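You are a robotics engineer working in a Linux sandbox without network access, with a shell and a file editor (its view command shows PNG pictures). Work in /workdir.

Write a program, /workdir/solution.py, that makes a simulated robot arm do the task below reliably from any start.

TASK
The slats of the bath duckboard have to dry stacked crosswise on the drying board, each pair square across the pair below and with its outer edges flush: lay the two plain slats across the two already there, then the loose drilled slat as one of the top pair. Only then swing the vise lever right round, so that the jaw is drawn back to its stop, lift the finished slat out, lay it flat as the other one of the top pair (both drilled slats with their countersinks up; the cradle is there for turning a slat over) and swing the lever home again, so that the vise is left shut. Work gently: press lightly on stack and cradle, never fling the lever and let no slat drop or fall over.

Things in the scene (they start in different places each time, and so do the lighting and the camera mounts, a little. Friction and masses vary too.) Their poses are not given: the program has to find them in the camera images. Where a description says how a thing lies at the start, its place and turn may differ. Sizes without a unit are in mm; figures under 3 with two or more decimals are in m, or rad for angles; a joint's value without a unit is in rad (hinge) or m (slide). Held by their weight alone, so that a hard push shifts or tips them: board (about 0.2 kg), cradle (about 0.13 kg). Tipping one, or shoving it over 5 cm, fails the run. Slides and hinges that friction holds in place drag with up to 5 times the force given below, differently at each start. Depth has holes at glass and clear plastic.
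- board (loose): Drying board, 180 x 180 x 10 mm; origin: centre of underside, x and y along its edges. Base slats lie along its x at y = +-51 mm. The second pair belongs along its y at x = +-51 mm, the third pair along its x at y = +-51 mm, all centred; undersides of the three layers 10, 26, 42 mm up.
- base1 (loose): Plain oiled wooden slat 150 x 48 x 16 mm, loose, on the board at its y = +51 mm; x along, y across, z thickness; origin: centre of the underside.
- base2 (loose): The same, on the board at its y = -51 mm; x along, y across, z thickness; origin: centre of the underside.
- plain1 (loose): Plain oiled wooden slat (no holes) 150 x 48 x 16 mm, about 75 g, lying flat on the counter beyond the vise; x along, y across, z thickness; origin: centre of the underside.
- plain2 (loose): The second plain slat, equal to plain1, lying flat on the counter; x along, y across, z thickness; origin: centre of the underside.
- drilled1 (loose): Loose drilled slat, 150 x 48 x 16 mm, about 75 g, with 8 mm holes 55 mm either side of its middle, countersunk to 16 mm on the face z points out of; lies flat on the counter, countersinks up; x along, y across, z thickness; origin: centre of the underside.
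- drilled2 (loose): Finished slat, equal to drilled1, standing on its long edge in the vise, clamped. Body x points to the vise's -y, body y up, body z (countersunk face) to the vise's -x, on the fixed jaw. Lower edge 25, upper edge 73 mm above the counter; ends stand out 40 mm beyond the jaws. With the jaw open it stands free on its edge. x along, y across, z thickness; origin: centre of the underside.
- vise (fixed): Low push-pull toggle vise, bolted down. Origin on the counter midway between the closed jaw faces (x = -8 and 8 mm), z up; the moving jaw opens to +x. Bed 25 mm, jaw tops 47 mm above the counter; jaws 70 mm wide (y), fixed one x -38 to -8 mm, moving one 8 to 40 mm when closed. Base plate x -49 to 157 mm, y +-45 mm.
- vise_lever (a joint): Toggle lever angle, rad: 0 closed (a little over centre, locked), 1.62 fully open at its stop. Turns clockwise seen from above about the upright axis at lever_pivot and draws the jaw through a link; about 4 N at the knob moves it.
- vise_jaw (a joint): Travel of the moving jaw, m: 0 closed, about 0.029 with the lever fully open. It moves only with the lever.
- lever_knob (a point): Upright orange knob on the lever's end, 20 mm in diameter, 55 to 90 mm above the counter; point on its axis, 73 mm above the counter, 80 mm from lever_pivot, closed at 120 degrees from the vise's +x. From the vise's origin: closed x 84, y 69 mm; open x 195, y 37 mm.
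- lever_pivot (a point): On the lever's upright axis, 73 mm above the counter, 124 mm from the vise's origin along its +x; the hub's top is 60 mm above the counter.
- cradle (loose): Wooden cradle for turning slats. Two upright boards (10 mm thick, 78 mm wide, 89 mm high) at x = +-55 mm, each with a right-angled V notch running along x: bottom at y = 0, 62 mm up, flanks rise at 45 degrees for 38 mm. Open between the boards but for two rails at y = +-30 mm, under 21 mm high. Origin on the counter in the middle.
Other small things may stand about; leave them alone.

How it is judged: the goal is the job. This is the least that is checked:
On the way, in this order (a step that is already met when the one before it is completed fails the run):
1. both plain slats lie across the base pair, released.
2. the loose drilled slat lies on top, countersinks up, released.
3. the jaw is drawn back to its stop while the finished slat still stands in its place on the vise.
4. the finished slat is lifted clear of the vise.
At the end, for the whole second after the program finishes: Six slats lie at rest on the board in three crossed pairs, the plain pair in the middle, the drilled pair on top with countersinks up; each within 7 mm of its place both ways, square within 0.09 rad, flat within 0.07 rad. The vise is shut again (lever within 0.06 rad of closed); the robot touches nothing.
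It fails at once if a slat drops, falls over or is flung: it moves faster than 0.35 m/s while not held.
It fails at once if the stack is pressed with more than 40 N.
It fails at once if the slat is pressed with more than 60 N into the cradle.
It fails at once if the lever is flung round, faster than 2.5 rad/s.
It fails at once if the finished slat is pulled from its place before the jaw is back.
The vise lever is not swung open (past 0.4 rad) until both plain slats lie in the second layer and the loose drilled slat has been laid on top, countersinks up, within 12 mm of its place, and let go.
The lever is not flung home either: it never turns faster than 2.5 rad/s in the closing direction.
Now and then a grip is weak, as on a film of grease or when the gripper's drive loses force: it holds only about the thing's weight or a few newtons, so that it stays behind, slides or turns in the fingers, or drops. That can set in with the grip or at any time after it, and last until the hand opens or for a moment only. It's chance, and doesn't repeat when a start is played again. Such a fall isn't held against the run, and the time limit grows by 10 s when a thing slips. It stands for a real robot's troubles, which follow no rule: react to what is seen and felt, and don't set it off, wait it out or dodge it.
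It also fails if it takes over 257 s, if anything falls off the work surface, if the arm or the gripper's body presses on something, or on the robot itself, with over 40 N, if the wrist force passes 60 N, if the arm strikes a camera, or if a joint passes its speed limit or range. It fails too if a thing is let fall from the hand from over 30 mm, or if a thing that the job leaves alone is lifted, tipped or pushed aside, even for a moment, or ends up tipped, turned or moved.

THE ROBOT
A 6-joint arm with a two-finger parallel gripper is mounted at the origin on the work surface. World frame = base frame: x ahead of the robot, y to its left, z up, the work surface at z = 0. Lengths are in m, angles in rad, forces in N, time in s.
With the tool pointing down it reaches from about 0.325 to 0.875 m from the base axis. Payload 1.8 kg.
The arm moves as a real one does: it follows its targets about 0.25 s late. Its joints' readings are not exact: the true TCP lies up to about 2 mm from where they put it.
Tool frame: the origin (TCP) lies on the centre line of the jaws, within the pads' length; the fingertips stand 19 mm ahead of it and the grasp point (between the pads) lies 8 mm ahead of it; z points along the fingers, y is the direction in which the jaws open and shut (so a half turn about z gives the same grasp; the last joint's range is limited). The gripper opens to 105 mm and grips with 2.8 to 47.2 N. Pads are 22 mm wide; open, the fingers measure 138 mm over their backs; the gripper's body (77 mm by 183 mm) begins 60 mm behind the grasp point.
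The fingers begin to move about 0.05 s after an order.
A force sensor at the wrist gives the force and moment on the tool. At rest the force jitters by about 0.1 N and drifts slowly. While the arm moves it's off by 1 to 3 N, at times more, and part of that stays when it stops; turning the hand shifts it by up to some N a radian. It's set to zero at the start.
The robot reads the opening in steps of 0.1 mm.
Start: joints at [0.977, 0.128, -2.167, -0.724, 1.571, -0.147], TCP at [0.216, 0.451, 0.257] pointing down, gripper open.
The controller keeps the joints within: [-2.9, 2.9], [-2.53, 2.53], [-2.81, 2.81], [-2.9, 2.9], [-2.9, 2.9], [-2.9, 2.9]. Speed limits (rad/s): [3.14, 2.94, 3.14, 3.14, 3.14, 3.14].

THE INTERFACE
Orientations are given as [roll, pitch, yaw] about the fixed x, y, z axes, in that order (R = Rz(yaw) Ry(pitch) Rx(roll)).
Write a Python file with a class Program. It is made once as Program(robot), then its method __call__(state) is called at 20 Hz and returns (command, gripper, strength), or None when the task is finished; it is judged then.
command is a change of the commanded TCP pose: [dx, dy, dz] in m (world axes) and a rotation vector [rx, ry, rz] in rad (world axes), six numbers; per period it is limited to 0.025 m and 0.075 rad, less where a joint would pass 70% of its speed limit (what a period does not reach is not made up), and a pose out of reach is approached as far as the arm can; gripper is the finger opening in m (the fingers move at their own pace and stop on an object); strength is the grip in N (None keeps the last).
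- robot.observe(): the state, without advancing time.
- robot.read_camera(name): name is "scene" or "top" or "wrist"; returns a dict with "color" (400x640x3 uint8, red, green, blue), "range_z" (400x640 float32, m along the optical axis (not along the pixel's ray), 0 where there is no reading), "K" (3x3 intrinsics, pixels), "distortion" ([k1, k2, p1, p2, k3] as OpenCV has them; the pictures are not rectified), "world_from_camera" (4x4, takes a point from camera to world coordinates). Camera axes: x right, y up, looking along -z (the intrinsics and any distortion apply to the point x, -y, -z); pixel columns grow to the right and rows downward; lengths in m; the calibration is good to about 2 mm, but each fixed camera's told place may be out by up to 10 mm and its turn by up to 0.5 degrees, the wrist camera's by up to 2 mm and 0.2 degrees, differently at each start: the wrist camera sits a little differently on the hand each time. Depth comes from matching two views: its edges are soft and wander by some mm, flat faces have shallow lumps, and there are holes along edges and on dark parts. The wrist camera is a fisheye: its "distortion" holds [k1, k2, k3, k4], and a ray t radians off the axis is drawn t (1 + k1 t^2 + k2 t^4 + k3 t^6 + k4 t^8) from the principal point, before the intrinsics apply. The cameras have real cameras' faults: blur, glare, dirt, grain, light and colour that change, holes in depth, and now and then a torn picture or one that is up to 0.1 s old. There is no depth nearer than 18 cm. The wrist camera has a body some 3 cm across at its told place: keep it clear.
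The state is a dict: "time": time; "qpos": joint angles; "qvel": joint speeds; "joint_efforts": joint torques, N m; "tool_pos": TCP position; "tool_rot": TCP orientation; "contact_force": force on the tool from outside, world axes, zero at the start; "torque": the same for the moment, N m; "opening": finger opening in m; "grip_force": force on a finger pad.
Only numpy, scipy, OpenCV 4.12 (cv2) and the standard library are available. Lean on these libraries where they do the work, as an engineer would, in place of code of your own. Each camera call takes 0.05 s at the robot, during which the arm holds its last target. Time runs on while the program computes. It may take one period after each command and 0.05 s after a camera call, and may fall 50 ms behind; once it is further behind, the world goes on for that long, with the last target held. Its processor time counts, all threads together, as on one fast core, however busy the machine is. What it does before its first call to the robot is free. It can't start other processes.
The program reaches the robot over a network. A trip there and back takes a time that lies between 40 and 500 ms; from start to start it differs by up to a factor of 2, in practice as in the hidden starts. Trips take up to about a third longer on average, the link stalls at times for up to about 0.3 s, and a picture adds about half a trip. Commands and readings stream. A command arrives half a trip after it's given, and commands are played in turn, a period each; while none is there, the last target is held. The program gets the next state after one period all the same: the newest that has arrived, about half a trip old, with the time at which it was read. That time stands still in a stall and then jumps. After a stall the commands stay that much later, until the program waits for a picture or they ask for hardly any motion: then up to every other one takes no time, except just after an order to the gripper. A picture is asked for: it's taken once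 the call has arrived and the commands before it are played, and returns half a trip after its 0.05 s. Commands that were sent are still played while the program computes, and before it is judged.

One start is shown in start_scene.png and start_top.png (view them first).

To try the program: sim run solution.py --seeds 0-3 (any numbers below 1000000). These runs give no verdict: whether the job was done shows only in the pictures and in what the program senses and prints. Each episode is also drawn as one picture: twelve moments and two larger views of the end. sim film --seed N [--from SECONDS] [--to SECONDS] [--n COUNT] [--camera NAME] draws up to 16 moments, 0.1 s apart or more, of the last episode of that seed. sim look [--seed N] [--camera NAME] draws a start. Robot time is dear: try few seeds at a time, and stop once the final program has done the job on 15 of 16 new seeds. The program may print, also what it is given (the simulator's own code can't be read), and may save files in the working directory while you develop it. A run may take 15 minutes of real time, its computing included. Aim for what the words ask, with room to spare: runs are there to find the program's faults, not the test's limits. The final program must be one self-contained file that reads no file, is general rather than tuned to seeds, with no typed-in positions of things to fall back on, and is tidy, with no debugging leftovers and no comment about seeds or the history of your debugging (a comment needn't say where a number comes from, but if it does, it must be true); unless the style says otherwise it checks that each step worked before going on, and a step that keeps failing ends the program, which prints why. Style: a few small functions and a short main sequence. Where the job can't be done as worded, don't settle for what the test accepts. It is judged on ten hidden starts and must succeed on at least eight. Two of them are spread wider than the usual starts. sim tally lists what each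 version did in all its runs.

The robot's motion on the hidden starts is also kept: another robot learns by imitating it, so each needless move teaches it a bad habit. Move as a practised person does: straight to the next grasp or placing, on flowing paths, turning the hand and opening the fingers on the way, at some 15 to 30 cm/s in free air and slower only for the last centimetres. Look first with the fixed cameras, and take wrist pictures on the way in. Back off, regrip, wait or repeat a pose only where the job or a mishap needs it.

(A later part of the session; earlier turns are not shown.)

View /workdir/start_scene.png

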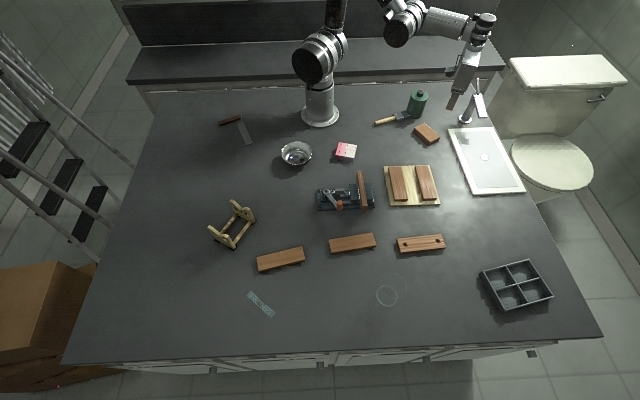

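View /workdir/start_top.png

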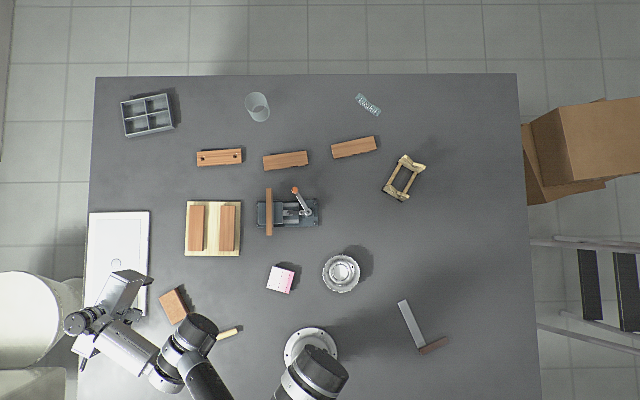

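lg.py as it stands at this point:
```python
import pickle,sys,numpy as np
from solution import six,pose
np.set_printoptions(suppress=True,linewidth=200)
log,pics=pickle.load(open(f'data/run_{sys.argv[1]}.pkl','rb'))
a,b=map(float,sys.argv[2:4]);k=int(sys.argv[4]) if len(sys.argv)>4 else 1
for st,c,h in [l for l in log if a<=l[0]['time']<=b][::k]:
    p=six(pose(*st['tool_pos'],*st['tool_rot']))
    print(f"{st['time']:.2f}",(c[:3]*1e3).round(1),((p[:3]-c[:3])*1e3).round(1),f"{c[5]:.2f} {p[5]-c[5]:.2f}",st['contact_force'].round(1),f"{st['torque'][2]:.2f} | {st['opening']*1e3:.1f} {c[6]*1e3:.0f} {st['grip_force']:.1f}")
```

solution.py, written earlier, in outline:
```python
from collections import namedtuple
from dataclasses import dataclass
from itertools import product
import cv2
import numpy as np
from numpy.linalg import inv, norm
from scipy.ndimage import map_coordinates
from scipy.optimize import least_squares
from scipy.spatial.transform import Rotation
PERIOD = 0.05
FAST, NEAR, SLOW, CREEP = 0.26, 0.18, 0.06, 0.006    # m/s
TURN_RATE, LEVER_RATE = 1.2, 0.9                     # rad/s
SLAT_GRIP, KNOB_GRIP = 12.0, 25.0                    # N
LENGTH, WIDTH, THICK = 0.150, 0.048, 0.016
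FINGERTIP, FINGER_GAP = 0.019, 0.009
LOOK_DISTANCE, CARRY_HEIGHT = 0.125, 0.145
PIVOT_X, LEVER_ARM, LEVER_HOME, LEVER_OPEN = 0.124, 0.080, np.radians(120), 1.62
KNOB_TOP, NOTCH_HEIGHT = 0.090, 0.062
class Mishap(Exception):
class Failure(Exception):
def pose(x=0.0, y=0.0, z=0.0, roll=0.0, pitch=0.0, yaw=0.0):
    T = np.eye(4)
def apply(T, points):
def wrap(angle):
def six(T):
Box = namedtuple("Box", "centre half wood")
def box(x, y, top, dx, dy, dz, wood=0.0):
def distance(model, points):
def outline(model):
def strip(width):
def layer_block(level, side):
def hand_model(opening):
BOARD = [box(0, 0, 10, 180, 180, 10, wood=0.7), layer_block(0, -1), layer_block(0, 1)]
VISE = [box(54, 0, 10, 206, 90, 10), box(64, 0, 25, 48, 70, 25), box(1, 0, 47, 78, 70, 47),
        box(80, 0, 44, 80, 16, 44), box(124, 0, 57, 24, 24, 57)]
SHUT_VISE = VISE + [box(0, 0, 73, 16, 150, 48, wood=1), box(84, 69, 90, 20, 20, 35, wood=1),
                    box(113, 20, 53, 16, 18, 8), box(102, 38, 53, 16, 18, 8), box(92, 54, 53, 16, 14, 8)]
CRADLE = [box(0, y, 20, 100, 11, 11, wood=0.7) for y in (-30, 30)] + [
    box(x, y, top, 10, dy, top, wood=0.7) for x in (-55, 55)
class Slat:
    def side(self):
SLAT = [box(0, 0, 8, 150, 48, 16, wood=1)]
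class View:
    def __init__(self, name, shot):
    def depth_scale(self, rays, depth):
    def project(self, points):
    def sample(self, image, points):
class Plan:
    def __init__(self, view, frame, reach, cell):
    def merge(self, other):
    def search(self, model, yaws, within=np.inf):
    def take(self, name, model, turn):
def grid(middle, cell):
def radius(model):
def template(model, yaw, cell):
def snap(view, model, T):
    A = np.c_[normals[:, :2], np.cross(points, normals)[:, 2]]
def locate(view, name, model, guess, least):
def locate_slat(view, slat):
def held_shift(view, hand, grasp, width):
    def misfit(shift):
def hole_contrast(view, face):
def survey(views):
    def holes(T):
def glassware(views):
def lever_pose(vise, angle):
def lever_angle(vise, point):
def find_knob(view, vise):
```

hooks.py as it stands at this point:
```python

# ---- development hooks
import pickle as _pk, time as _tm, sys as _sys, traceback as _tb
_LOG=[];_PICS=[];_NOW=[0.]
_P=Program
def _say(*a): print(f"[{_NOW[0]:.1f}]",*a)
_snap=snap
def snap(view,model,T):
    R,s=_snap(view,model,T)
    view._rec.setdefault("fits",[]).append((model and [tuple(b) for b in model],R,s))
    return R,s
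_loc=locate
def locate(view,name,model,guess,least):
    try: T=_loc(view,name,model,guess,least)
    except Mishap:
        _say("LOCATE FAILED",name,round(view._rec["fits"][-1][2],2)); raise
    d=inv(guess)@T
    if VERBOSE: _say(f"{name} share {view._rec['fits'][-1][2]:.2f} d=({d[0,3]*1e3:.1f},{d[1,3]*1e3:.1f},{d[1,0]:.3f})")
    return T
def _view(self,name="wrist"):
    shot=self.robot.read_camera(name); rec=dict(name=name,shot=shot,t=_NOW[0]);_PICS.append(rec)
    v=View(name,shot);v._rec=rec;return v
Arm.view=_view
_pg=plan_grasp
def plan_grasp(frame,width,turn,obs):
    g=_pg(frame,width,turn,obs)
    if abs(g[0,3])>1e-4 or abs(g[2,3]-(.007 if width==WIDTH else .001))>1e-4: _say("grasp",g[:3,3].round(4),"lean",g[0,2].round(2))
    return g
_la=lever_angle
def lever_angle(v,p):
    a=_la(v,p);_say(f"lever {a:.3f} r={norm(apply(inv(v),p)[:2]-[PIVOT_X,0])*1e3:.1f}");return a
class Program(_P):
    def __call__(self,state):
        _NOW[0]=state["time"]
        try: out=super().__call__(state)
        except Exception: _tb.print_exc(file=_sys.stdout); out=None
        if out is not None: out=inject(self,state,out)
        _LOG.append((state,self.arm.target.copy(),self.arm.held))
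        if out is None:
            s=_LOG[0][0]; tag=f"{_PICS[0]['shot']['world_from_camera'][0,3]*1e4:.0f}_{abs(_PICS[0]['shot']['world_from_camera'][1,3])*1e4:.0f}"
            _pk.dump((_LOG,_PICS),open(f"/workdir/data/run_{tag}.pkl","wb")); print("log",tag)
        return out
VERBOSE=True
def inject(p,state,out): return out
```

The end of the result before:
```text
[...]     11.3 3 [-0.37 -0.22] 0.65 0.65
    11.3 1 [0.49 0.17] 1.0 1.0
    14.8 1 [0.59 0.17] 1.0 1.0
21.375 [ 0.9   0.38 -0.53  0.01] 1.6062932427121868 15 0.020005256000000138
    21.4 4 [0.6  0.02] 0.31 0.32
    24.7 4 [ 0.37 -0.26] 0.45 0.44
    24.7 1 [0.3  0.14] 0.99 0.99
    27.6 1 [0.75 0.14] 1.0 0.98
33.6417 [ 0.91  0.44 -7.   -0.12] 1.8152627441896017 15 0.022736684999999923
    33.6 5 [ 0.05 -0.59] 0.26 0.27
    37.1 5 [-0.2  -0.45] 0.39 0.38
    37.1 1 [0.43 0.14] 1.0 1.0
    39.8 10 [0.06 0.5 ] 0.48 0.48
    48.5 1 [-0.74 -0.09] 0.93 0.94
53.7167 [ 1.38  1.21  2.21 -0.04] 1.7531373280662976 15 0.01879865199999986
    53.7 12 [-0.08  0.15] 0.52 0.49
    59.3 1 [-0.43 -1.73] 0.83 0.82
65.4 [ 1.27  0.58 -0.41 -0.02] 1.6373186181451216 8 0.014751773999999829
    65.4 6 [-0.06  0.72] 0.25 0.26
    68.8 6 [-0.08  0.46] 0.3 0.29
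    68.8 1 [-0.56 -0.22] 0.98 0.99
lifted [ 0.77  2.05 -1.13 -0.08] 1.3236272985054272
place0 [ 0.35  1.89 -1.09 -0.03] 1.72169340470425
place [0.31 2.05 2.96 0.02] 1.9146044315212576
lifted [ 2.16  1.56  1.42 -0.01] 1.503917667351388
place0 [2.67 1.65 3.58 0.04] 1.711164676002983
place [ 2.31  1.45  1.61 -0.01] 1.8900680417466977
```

```bash
cd /workdir; python3 - <<'E'
s=open('hooks.py').read()
s=s.replace('''_pk.dump((_LOG,_PICS)''','''for p in _PICS: p["shot"]=dict(p["shot"],color=cv2.imencode(".png",p["shot"]["color"])[1].ravel(),range_z=cv2.imencode(".png",np.uint16(np.clip(p["shot"]["range_z"]*1e4,0,65000)))[1].ravel())
            _pk.dump((_LOG,_PICS[-70:])''')
open('hooks.py','w').write(s)
E
cat solution.py hooks.py > dev.py; cat >> dev.py <<'E'
def run(self):
    self.find_things()
    arm=self.arm;above=pose(z=0.1, roll=np.pi);grasp=pose(z=-0.009, roll=np.pi)
    def read(view):
        self.vise = locate(view, "vise", SHUT_VISE, self.vise, 0.15)
        self.lever = lever_angle(self.vise, find_knob(view, self.vise))
    yield from arm.look(lever_pose(self.vise, 0) @ above, read, opening=0.04)
    T = lever_pose(self.vise, self.lever) @ grasp
    yield from arm.move((pose(z=0.035) @ T, NEAR), (T, 0.09))
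    yield from arm.close(0.02, 4.)
    o=arm.state["opening"]
    for d in (0.0003,0,-.0003,-.0006,-.001,-.002,-.004):
        arm.target[6]=o+d;arm.strength=30.
        yield from arm.wait(lambda:False,.4);_say(d,arm.state["opening"],arm.state["grip_force"],arm.force.round(1))
    arm.target[6]=o-.0003
    yield from arm.wait(lambda:False,.4);_say("cage")
    yield from arm.move(*((lever_pose(self.vise,a)@grasp, FAST) for a in np.linspace(0,1.6,36)))
    yield from arm.wait(lambda:False,.6);_say("light")
    arm.target[6]=.008;arm.strength=5.
    yield from arm.move(*((lever_pose(self.vise,a)@grasp, FAST) for a in np.linspace(1.6,0,36)))
    yield from arm.wait(lambda:False,.6)
_P.run=run
E
sim run dev.py --seeds 1; python3 lg.py 3689_149 8.3 15 2
```

```text
seed 1: ran (15.96 s, 0.69 s of it while the program computed)
  peaks (forces smoothed over 0.04 s; joint_speed as a share of its limit): {'wrist_N': 39.17, 'joint_speed': 0.25}
  printed:
    [4.0] vise share 0.49 d=(5.9,-4.3,0.105)
    [4.0] lever -0.005 r=81.9
    [6.3] 0.0003 0.0228 2.387469559907913 [-4.1 -6.9 -0.1]
    [6.7] 0 0.02256 3.7721706926822662 [-2.7 -9.3 -1.2]
    [7.1] -0.0003 0.02232 5.276671350002289 [ -1.  -11.8  -2.6]
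    [7.5] -0.0006 0.02196 6.449268311262131 [  1.2 -13.2  -4. ]
    [7.9] -0.001 0.0216 8.118926882743835 [  4.3 -15.5  -6.1]
    [8.3] -0.002 0.02076 11.942547261714935 [ 12.5 -20.  -11.5]
    [8.7] -0.004 0.01956 30.088900923728943 [ 22.1 -25.3 -18.3]
    [9.1] cage
    [11.8] light
    log 3689_149
seed 1 drawn, picture: /workdir/pics/film_22_1.png
1 run
8.30 [539.9 -65.3  81. ] [ 0.9 -1.5  1.8] 0.46 -0.00 [ 12.5 -20.  -11.5] 0.05 | 20.8 18 11.9
8.40 [539.9 -65.3  81. ] [ 0.9 -1.5  1.8] 0.46 -0.00 [ 12.6 -20.  -11.5] 0.05 | 20.8 18 11.9
8.50 [539.9 -65.3  81. ] [ 1.  -1.9  1.9] 0.46 -0.00 [ 22.3 -25.2 -18.3] 0.13 | 19.6 18 30.1
8.60 [539.9 -65.3  81. ] [ 1.  -1.9  1.9] 0.46 -0.00 [ 22.1 -25.2 -18.4] 0.12 | 19.6 18 30.1
8.69 [539.9 -65.3  81. ] [ 1.  -1.9  1.9] 0.46 -0.00 [ 22.1 -25.3 -18.3] 0.13 | 19.6 22 30.1
8.80 [539.9 -65.3  81. ] [ 1.  -1.8  1.9] 0.46 -0.00 [ 22.1 -25.2 -18.4] 0.13 | 19.6 22 30.1
8.90 [539.9 -65.3  81. ] [ 0.7 -1.2  1.7] 0.46 -0.00 [ 3.8 -7.8 -4.5] 0.02 | 21.8 22 4.6
8.99 [539.9 -65.3  81. ] [ 0.7 -1.1  1.7] 0.46 -0.00 [ 1.3 -6.2 -2.8] -0.00 | 22.2 22 3.3
9.10 [539.9 -65.3  81. ] [ 0.8 -1.1  1.7] 0.46 -0.00 [ 0.9 -6.1 -2.6] -0.00 | 22.2 22 3.2
9.20 [540.1 -65.9  81. ] [ 0.5 -0.5  1.7] 0.45 0.01 [ 1.  -6.1 -2.6] 0.00 | 22.2 22 3.2
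9.30 [541.3 -68.7  81. ] [-0.7  2.3  1.7] 0.41 0.04 [ 1.  -6.1 -2.5] -0.01 | 22.2 22 3.2
9.40 [543.4 -74.2  81. ] [-2.8  7.9  1.7] 0.34 0.12 [ 1.  -6.1 -2.6] -0.00 | 22.2 22 3.1
9.50 [545.5 -81.1  81. ] [-4.8 14.8  1.7] 0.25 0.20 [ 2.8 -5.5 -3.6] 0.03 | 22.2 22 3.3
9.60 [547.  -88.3  81. ] [-6.1 22.1  1.6] 0.16 0.26 [ 7.4 -5.2  2.8] 0.08 | 22.2 22 4.3
9.70 [547.8 -95.5  81. ] [-6.4 29.1  1. ] 0.07 0.30 [-1.9 -0.2  0.6] -0.00 | 22.2 22 0.0
9.79 [ 547.9 -102.8   81. ] [-5.7 32.9  0.1] -0.03 0.33 [-2.9  0.8  3.1] -0.02 | 22.2 22 1.0
9.90 [ 547.4 -110.1   81. ] [-3.2 33.6  0.1] -0.12 0.33 [-2.4  0.2 -0.1] -0.02 | 22.2 22 0.4
10.00 [ 546.2 -117.3   81. ] [-1.  33.7 -0.1] -0.21 0.33 [-2.   0.6 -0.1] -0.01 | 22.2 22 0.2
10.09 [ 544.4 -124.3   81. ] [ 1.6 34.4  0. ] -0.30 0.34 [-0.4  2.3 -0.5] -0.04 | 22.2 22 1.2
10.20 [ 541.9 -131.2   81. ] [ 4.2 33.7  0.1] -0.39 0.34 [-0.9  2.8  0.8] -0.04 | 22.2 22 1.3
10.30 [ 538.8 -137.8   81. ] [ 6.7 33.1  0.2] -0.48 0.34 [ 0.8  1.5 -0.1] -0.04 | 22.2 22 1.4
10.40 [ 535.2 -144.1   81. ] [ 9.1 32.4  0.3] -0.57 0.34 [-0.1  2.4 -0.4] -0.05 | 22.2 22 1.5
10.50 [ 530.9 -150.    81. ] [11.9 31.2  0.3] -0.67 0.34 [ 0.5  2.2 -0.6] -0.05 | 22.2 22 1.6
10.60 [ 526.2 -155.6   81. ] [14.9 29.6  0.3] -0.76 0.34 [-3.9  3.3  0.9] -0.01 | 22.2 22 1.0
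10.70 [ 520.9 -160.6   81. ] [18.  27.8 -0. ] -0.85 0.34 [-2.5  2.5  3.6] -0.04 | 22.2 22 1.4
10.80 [ 515.2 -165.2   81. ] [19.9 26.2 -1. ] -0.94 0.34 [-2.1  3.7  2.1] -0.06 | 22.2 22 1.5
10.90 [ 509.3 -169.2   81. ] [21.1 24.6 -2.4] -1.03 0.34 [-1.2  3.1  3.2] -0.06 | 22.2 22 1.6
11.00 [ 504.2 -172.1   81. ] [20.9 22.3 -3.5] -1.10 0.32 [-0.8  1.3  2. ] -0.06 | 22.2 22 1.6
11.10 [ 501.7 -173.4   81. ] [18.  18.7 -3.6] -1.14 0.26 [-0.9  1.7  0.7] -0.07 | 22.2 22 1.7
11.20 [ 501.2 -173.6   81. ] [12.9 14.7 -3.6] -1.15 0.18 [-1.2  2.1  0.5] -0.08 | 22.2 22 1.6
11.30 [ 501.2 -173.6   81. ] [ 7.9 11.3 -3.6] -1.15 0.11 [-1.8  2.4  0.1] -0.07 | 22.2 22 1.5
11.40 [ 501.2 -173.6   81. ] [ 4.6  9.2 -3.6] -1.15 0.06 [-1.2  1.6 -0.9] -0.08 | 22.2 22 1.4
11.50 [ 501.2 -173.6   81. ] [ 2.3  7.8 -3.6] -1.15 0.03 [-3.   3.6 -1.7] -0.06 | 22.2 22 1.1
11.60 [ 501.2 -173.6   81. ] [ 0.7  5.9 -2.8] -1.15 0.02 [-4.4  5.1 -1.3] -0.05 | 22.2 22 1.0
11.70 [ 501.2 -173.6   81. ] [ 0.7  3.5 -1. ] -1.15 0.01 [-4.1  4.7 -1.6] -0.06 | 22.2 22 1.0
11.80 [ 501.2 -173.6   81. ] [0.5 2.  0.1] -1.15 0.00 [-3.9  5.  -1.1] -0.06 | 22.2 22 1.0
11.90 [ 501.3 -173.6   81. ] [0.3 1.2 0.5] -1.14 0.00 [-4.   5.  -0.6] -0.06 | 22.2 8 0.9
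12.00 [ 502.6 -172.9   81. ] [-1.1  0.1  0.6] -1.13 -0.02 [-2.7  3.3 -3.5] -0.07 | 19.8 8 4.4
12.10 [ 506.5 -170.8   81. ] [-5.  -2.1  0.6] -1.07 -0.07 [-4.   6.2 -1.7] -0.09 | 19.9 8 5.0
12.20 [ 512.2 -167.3   81. ] [-10.8  -5.6   0.6] -0.99 -0.16 [-4.   6.3 -1.7] -0.11 | 19.9 8 5.0
12.30 [ 518.1 -163.    81. ] [-16.7 -10.1   0.6] -0.89 -0.23 [-2.1  3.7 -2.8] -0.14 | 19.9 8 5.0
12.40 [ 523.6 -158.1   81. ] [-21.8 -15.2   0.8] -0.80 -0.28 [-6.8  5.2 -5.3] -0.13 | 19.9 8 5.0
12.50 [ 528.6 -152.8   81. ] [-23.8 -19.1   1.2] -0.71 -0.31 [-8.7  2.6 -8.9] -0.09 | 19.9 8 5.0
12.60 [ 533.1 -147.1   81. ] [-22.9 -22.    2.7] -0.62 -0.32 [-7.9  1.9 -9.4] -0.08 | 19.9 8 5.0
12.70 [ 537.1 -141.    81. ] [-21.1 -24.2   3.3] -0.53 -0.33 [-7.1 -0.8 -8.4] -0.07 | 19.9 8 5.0
12.80 [ 540.5 -134.5   81. ] [-19.1 -26.2   3.5] -0.44 -0.33 [-5.4 -2.4 -9.6] -0.06 | 19.9 8 5.0
12.90 [ 543.2 -127.8   81. ] [-16.8 -27.8   3.8] -0.35 -0.33 [-2.9 -2.7 -9.2] -0.04 | 19.9 8 5.0
13.00 [ 545.4 -120.8   81. ] [-14.4 -29.2   4.1] -0.25 -0.33 [-3.6 -4.5 -8.3] -0.05 | 19.9 8 5.0
13.10 [ 546.9 -113.7   81. ] [-11.9 -30.4   4.3] -0.16 -0.33 [-2.9 -3.1 -8.6] -0.04 | 19.9 8 5.0
13.20 [ 547.7 -106.4   81. ] [ -9.3 -31.2   4.6] -0.07 -0.33 [-1.4 -4.  -7.6] -0.03 | 19.9 8 5.0
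13.30 [547.9 -99.2  81. ] [ -6.7 -31.8   4.9] 0.02 -0.33 [ 0.4 -3.4 -7.8] -0.03 | 19.9 8 5.0
13.39 [547.5 -91.9  81. ] [ -4.2 -32.8   5.1] 0.11 -0.34 [ 0.3 -3.4 -8.3] -0.02 | 19.9 8 5.0
13.50 [546.3 -84.7  81. ] [ -1.3 -32.3   5.2] 0.20 -0.33 [ 1.  -3.7 -6.2] -0.01 | 19.9 8 5.0
13.60 [544.5 -77.6  81. ] [  1.8 -32.3   5.1] 0.29 -0.33 [-10.6  -2.6   0.1] -0.05 | 19.9 8 5.0
13.69 [542.3 -71.2  81. ] [  5.  -32.5   5. ] 0.38 -0.34 [-11.   -2.9   1.7] -0.06 | 19.9 8 5.0
13.80 [540.7 -67.1  81. ] [  6.7 -29.1   4.5] 0.43 -0.29 [-6.9 -3.7  8.2] -0.04 | 19.9 8 5.0
13.90 [540.1 -65.7  81. ] [  6.6 -23.5   4. ] 0.45 -0.22 [-3.3 -2.8 10. ] -0.02 | 19.9 8 5.0
14.00 [540.  -65.6  81. ] [  5.2 -17.2   3.7] 0.45 -0.14 [-2.1 -3.4  9. ] -0.00 | 19.9 8 5.0
14.10 [540.  -65.6  81. ] [  3.8 -12.4   3.8] 0.45 -0.08 [-0.2 -2.7  7. ] 0.04 | 19.9 8 5.0
14.20 [540.  -65.6  81. ] [ 2.9 -9.7  3.7] 0.45 -0.04 [-0.2 -2.7  7.8] 0.05 | 19.9 8 5.0
14.29 [540.  -65.6  81. ] [ 2.4 -8.5  3.7] 0.45 -0.03 [-1.1 -2.3  8. ] 0.05 | 19.9 8 5.0
14.40 [540.  -65.6  81. ] [ 2.2 -7.9  3.8] 0.45 -0.02 [-1.2 -2.3  8. ] 0.04 | 19.9 8 5.0
14.50 [540.  -65.6  81. ] [ 2.1 -7.6  3.7] 0.45 -0.02 [-1.3 -2.1  7.7] 0.03 | 19.9 8 5.0
14.59 [540.  -65.6  81. ] [ 2.1 -7.6  3.7] 0.45 -0.01 [-1.2 -2.2  7.9] 0.04 | 19.9 8 5.0
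```

```bash
cd /workdir; python3 - <<'E'
import pickle,numpy as np
from solution import six,pose
np.set_printoptions(suppress=True,linewidth=200,precision=3)
log,pics=pickle.load(open(f'data/run_3689_149.pkl','rb'))
for st,c,h in [l for l in log if 5<=l[0]['time']<=15][::4]:
    p=six(pose(*st['tool_pos'],*st['tool_rot']))
    print(f"{st['time']:.2f}",((p[:3]-c[:3])*1e3).round(1),(p-c[:6])[3:],st['contact_force'].round(1),st['torque'].round(2),st['joint_efforts'].round(1),st['qpos'])
E
sim film --seed 1 --from 9 --to 15 --n 8 --camera wrist
```

```text
5.05 [-0.3 -1.9 36.4] [ 0.    -0.001 -0.023] [-3.  -0.8 -0.3] [-0.01 -0.01 -0.  ] [ -3.  -10.9   0.5  -6.5   1.   -0.7] [-0.259  0.541 -2.176 -1.147  1.572 -0.696]
5.25 [-0.2 -1.9 20.6] [ 0.001 -0.    -0.008] [-2.  -0.1 -1.1] [-0.01 -0.    0.  ] [-2.3 -9.4 -0.3 -6.3  1.  -0.7] [-0.259  0.607 -2.183 -1.218  1.572 -0.711]
5.45 [-0.3 -1.8  6. ] [ 0.001 -0.001 -0.005] [-1.8 -0.5 -0.4] [ 0.01 -0.   -0.  ] [  4.8 -17.1  -0.7  -6.2   0.8  -0.7] [-0.259  0.65  -2.185 -1.264  1.572 -0.714]
5.65 [ 0.1 -1.9  2. ] [ 0.    -0.002 -0.004] [-2.  -0.6 -0.2] [-0.01  0.   -0.  ] [ 11.8 -11.8  -1.   -6.1   0.7  -0.7] [-0.259  0.663 -2.186 -1.279  1.572 -0.714]
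5.85 [ 0.4 -0.9  1.8] [-0.001 -0.003 -0.002] [-1.3 -2.  -0.2] [-0.29 -0.14 -0.  ] [11.2 -9.2 -1.1 -6.   0.6 -0.7] [-0.257  0.664 -2.186 -1.283  1.572 -0.714]
6.04 [ 0.8 -1.7  1.8] [-0.005 -0.003 -0.002] [ 3.8 -6.6 -2.8] [-1.02 -1.01  0.03] [ 14.4 -12.2  -1.2  -4.8   2.   -0.7] [-0.257  0.666 -2.186 -1.286  1.569 -0.715]
6.24 [ 0.7 -0.8  1.6] [-0.003 -0.004 -0.002] [-3.9 -6.9 -0.1] [-1.13  0.34 -0.06] [ 14.6 -10.4  -1.3  -4.1   1.2  -0.7] [-0.256  0.666 -2.186 -1.286  1.571 -0.714]
6.45 [ 0.8 -0.8  1.6] [-0.003 -0.004 -0.002] [-3.3 -8.4 -0.7] [-1.39  0.24 -0.06] [ 15.1 -10.4  -1.3  -4.1   1.2  -0.7] [-0.256  0.666 -2.186 -1.286  1.571 -0.714]
6.65 [ 0.7 -0.9  1.6] [-0.003 -0.003 -0.002] [-2.8 -9.2 -1.2] [-1.55  0.13 -0.06] [ 15.1 -10.4  -1.3  -4.1   1.2  -0.7] [-0.256  0.666 -2.186 -1.286  1.57  -0.714]
6.85 [ 0.8 -0.9  1.7] [-0.004 -0.004 -0.002] [ -1.7 -10.8  -2.1] [-1.83 -0.04 -0.06] [ 15.1 -10.4  -1.3  -4.1   1.2  -0.7] [-0.256  0.666 -2.186 -1.286  1.57  -0.714]
7.05 [ 0.8 -0.9  1.7] [-0.004 -0.003 -0.002] [ -0.9 -11.8  -2.6] [-1.99 -0.17 -0.05] [ 15.1 -10.4  -1.3  -4.1   1.2  -0.6] [-0.256  0.666 -2.186 -1.286  1.57  -0.714]
7.24 [ 0.8 -1.   1.7] [-0.004 -0.003 -0.002] [  0.1 -13.1  -3.4] [-2.22 -0.35 -0.05] [ 15.1 -10.4  -1.3  -4.1   1.2  -0.7] [-0.256  0.666 -2.186 -1.286  1.57  -0.714]
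7.45 [ 0.8 -1.   1.7] [-0.004 -0.003 -0.002] [  1.3 -13.3  -4.1] [-2.24 -0.56 -0.04] [ 15.1 -10.4  -1.3  -4.1   1.3  -0.7] [-0.256  0.666 -2.186 -1.286  1.57  -0.714]
7.65 [ 0.8 -1.1  1.7] [-0.004 -0.003 -0.002] [  2.9 -15.3  -5.3] [-2.57 -0.85 -0.03] [ 15.1 -10.4  -1.3  -4.1   1.4  -0.7] [-0.256  0.666 -2.185 -1.286  1.57  -0.714]
7.85 [ 0.8 -1.2  1.7] [-0.004 -0.003 -0.002] [  4.3 -15.5  -6.1] [-2.62 -1.1  -0.01] [ 15.1 -10.4  -1.3  -4.1   1.4  -0.7] [-0.256  0.666 -2.186 -1.286  1.569 -0.714]
8.05 [ 0.9 -1.4  1.8] [-0.005 -0.003 -0.002] [  9.1 -18.1  -9.7] [-3.09 -1.97  0.03] [ 15.1 -10.4  -1.3  -4.1   1.7  -0.7] [-0.256  0.666 -2.185 -1.286  1.569 -0.714]
8.25 [ 0.9 -1.5  1.8] [-0.006 -0.002 -0.002] [ 12.5 -20.1 -11.6] [-3.37 -2.56  0.05] [ 15.1 -10.4  -1.3  -4.1   1.9  -0.7] [-0.256  0.666 -2.185 -1.286  1.568 -0.715]
8.45 [ 1.  -1.9  1.9] [-0.007 -0.002 -0.002] [ 21.8 -25.2 -18.5] [-4.21 -4.15  0.11] [ 15.1 -10.4  -1.3  -4.1   2.4  -0.7] [-0.257  0.666 -2.185 -1.286  1.567 -0.715]
8.64 [ 1.  -1.9  1.9] [-0.007 -0.002 -0.002] [ 22.1 -25.3 -18.3] [-4.18 -4.27  0.13] [ 15.1 -10.4  -1.3  -4.1   2.3  -0.7] [-0.257  0.666 -2.185 -1.286  1.567 -0.715]
8.84 [ 0.9 -1.5  1.8] [-0.006 -0.002 -0.001] [ 12.3 -14.  -10.5] [-2.29 -2.51  0.07] [ 15.1 -10.4  -1.3  -4.1   2.3  -0.7] [-0.256  0.666 -2.185 -1.286  1.568 -0.715]
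9.05 [ 0.7 -1.1  1.7] [-0.004 -0.003 -0.001] [ 1.1 -6.2 -2.6] [-0.96 -0.54 -0.01] [ 15.1 -10.4  -1.3  -4.1   1.8  -0.7] [-0.256  0.666 -2.186 -1.286  1.569 -0.715]
9.25 [0.  0.6 1.6] [-0.004 -0.003  0.021] [ 1.1 -6.  -2.6] [-0.96 -0.52  0.  ] [ 15.1 -10.4  -1.3  -4.1   1.8  -0.7] [-0.256  0.666 -2.186 -1.286  1.569 -0.715]
9.45 [-3.9 11.3  1.7] [-0.004 -0.003  0.163] [ 1.  -6.  -2.6] [-0.95 -0.55  0.01] [11.8 -8.8  0.8 -3.7  1.8  0.8] [-0.256  0.666 -2.186 -1.286  1.569 -0.714]
9.65 [-6.2 25.7  1.5] [-0.003 -0.004  0.287] [-0.8 -3.1  2.7] [-0.4  -0.22  0.01] [-13.4  -5.4  13.   -0.2   1.3   0.8] [-0.256  0.667 -2.184 -1.286  1.571 -0.655]
9.84 [-4.5 33.7  0.1] [ 0.001 -0.003  0.335] [-1.3  1.2  0.9] [ 0.38 -0.18 -0.02] [-14.9  -9.4  15.1  -0.4   0.4   0.9] [-0.268  0.672 -2.173 -1.276  1.573 -0.531]
10.05 [ 0.3 33.8 -0.1] [ 0.002 -0.002  0.335] [-0.6  1.8  0.8] [ 0.3  -0.23 -0.02] [-13.5 -10.1  15.1  -0.5   0.2   0.9] [-0.292  0.677 -2.158 -1.265  1.573 -0.372]
10.25 [ 5.5 33.4  0.2] [ 0.002 -0.003  0.336] [-0.4  2.5  0.5] [ 0.43 -0.5  -0.04] [-14.6 -10.2  14.2  -0.4   0.1   0.9] [-0.316  0.679 -2.15  -1.261  1.573 -0.215]
10.45 [10.5 31.8  0.3] [ 0.002 -0.003  0.336] [-0.4  2.5  1.2] [ 0.37 -0.66 -0.04] [-14.5 -12.3  11.4  -0.8  -0.    0.9] [-0.342  0.679 -2.149 -1.26   1.573 -0.059]
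10.65 [16.6 28.7  0.2] [ 0.003 -0.002  0.337] [-5.   3.3 -0.5] [ 0.49  0.16 -0.  ] [-14.2 -21.5  -2.   -3.7  -0.2   0.9] [-0.368  0.679 -2.149 -1.26   1.573  0.098]
10.85 [20.6 25.4 -1.6] [0.002 0.002 0.337] [-2.   3.6  3.3] [ 0.23 -0.66 -0.05] [-13.9 -36.8  -3.8  -5.   -0.3   0.9] [-0.394  0.679 -2.16  -1.267  1.573  0.255]
11.05 [19.8 20.6 -3.6] [0.    0.006 0.294] [-1.4  1.8  1.7] [ 0.01 -0.81 -0.07] [-13.3 -42.8  -4.2  -5.1  -0.4   0.9] [-0.419  0.677 -2.181 -1.282  1.573  0.413]
11.25 [10.2 12.9 -3.6] [-0.001  0.006  0.142] [-0.5  2.   0.4] [-0.11 -0.72 -0.07] [-11.5 -40.6  -3.4  -5.3  -0.5   0.8] [-0.442  0.669 -2.207 -1.3    1.573  0.561]
11.45 [ 3.4  8.5 -3.6] [-0.002  0.007  0.046] [-1.9  2.1 -0.7] [-0.05 -0.53 -0.06] [-12.6 -43.1  -2.7  -5.5  -0.8   0.7] [-0.455  0.665 -2.223 -1.311  1.573  0.645]
11.65 [ 0.6  4.7 -1.9] [-0.002  0.005  0.013] [-4.   4.3 -1.1] [ 0.36 -0.19 -0.05] [-12.5 -41.6  -1.   -6.3  -1.4   0.7] [-0.464  0.659 -2.229 -1.312  1.572  0.669]
11.85 [0.5 1.6 0.3] [-0.    -0.     0.003] [-4.2  4.8 -0.7] [ 0.38 -0.18 -0.06] [-12.5 -41.   -1.3  -6.3  -1.4   0.7] [-0.469  0.655 -2.229 -1.314  1.57   0.674]
12.05 [-2.8 -0.8  0.6] [-0.    -0.001 -0.042] [-4.1  6.1 -1.6] [ 0.62 -0.15 -0.1 ] [-12.9 -42.3  -1.3  -6.3  -1.4   0.7] [-0.47   0.655 -2.229 -1.314  1.57   0.675]
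12.25 [-13.8  -7.8   0.6] [-0.    -0.001 -0.198] [-3.7  5.2 -2.2] [ 0.38 -0.24 -0.13] [ -6.1 -39.2   4.9  -5.1  -1.5  -0.8] [-0.47   0.655 -2.229 -1.314  1.57   0.668]
12.45 [-23.2 -17.3   0.9] [-0.002 -0.002 -0.301] [-7.4  3.6 -7.7] [ 0.22  0.42 -0.14] [ 14.8 -21.7  20.1  -2.4  -1.   -0.9] [-0.468  0.655 -2.224 -1.309  1.568  0.59 ]
12.65 [-22.  -23.1   3.1] [-0.002 -0.005 -0.328] [-7.   0.3 -9.1] [-0.22  0.37 -0.08] [ 14.2 -11.7  19.4  -2.7  -0.6  -0.9] [-0.45   0.657 -2.201 -1.291  1.567  0.452]
12.85 [-18.  -27.1   3.6] [-0.002 -0.007 -0.333] [-4.9 -2.4 -9.6] [-0.65  0.01 -0.06] [ 15.2 -14.3  17.7  -2.1  -0.5  -0.9] [-0.426  0.663 -2.177 -1.276  1.567  0.299]
13.05 [-13.2 -29.8   4.2] [-0.003 -0.009 -0.334] [-3.5 -3.4 -8.5] [-0.77 -0.3  -0.04] [ 15.2 -13.8  16.5  -1.7  -0.4  -0.9] [-0.401  0.668 -2.16  -1.266  1.567  0.142]
13.25 [ -8.  -31.6   4.8] [-0.004 -0.01  -0.334] [ 0.2 -3.3 -7.9] [-0.76 -0.62 -0.02] [ 15.  -13.6  15.4  -1.4  -0.2  -0.9] [-0.374  0.67  -2.15  -1.26   1.567 -0.015]
13.45 [ -2.7 -32.2   5.2] [-0.006 -0.011 -0.334] [ 1.3 -5.2 -6.4] [-0.67 -1.01  0.  ] [ 14.3 -14.4  13.7  -1.4  -0.1  -0.9] [-0.348  0.67  -2.148 -1.259  1.567 -0.172]
13.65 [  3.5 -32.4   5. ] [-0.007 -0.009 -0.333] [-11.3  -1.9   0.1] [-0.21  1.58 -0.06] [ 14.4 -22.2   2.4  -3.7   0.   -0.9] [-0.323  0.67  -2.148 -1.259  1.567 -0.329]
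13.84 [  6.9 -27.2   4.3] [-0.008 -0.008 -0.267] [-5.4 -2.7  8.4] [-0.35  0.54 -0.03] [ 13.9 -35.5  -3.   -4.6   0.1  -0.9] [-0.3    0.67  -2.155 -1.265  1.567 -0.481]
14.05 [  4.5 -14.6   3.8] [-0.01  -0.007 -0.106] [-0.5 -3.7  7.9] [-0.42 -0.28  0.02] [ 11.9 -36.9  -3.9  -4.    0.2  -0.8] [-0.278  0.668 -2.171 -1.279  1.567 -0.627]
14.25 [ 2.6 -8.9  3.7] [-0.01  -0.006 -0.034] [-0.8 -2.9  8.2] [-0.36 -0.19  0.05] [ 11.7 -36.9  -3.7  -4.1   0.3  -0.7] [-0.269  0.665 -2.179 -1.285  1.567 -0.69 ]
14.44 [ 2.1 -7.8  3.7] [-0.01  -0.006 -0.017] [-1.3 -2.3  7.7] [-0.3  -0.14  0.03] [ 12.1 -37.   -3.7  -4.1   0.3  -0.6] [-0.267  0.665 -2.181 -1.286  1.567 -0.705]
picture: /workdir/pics/part_1_1.png
```

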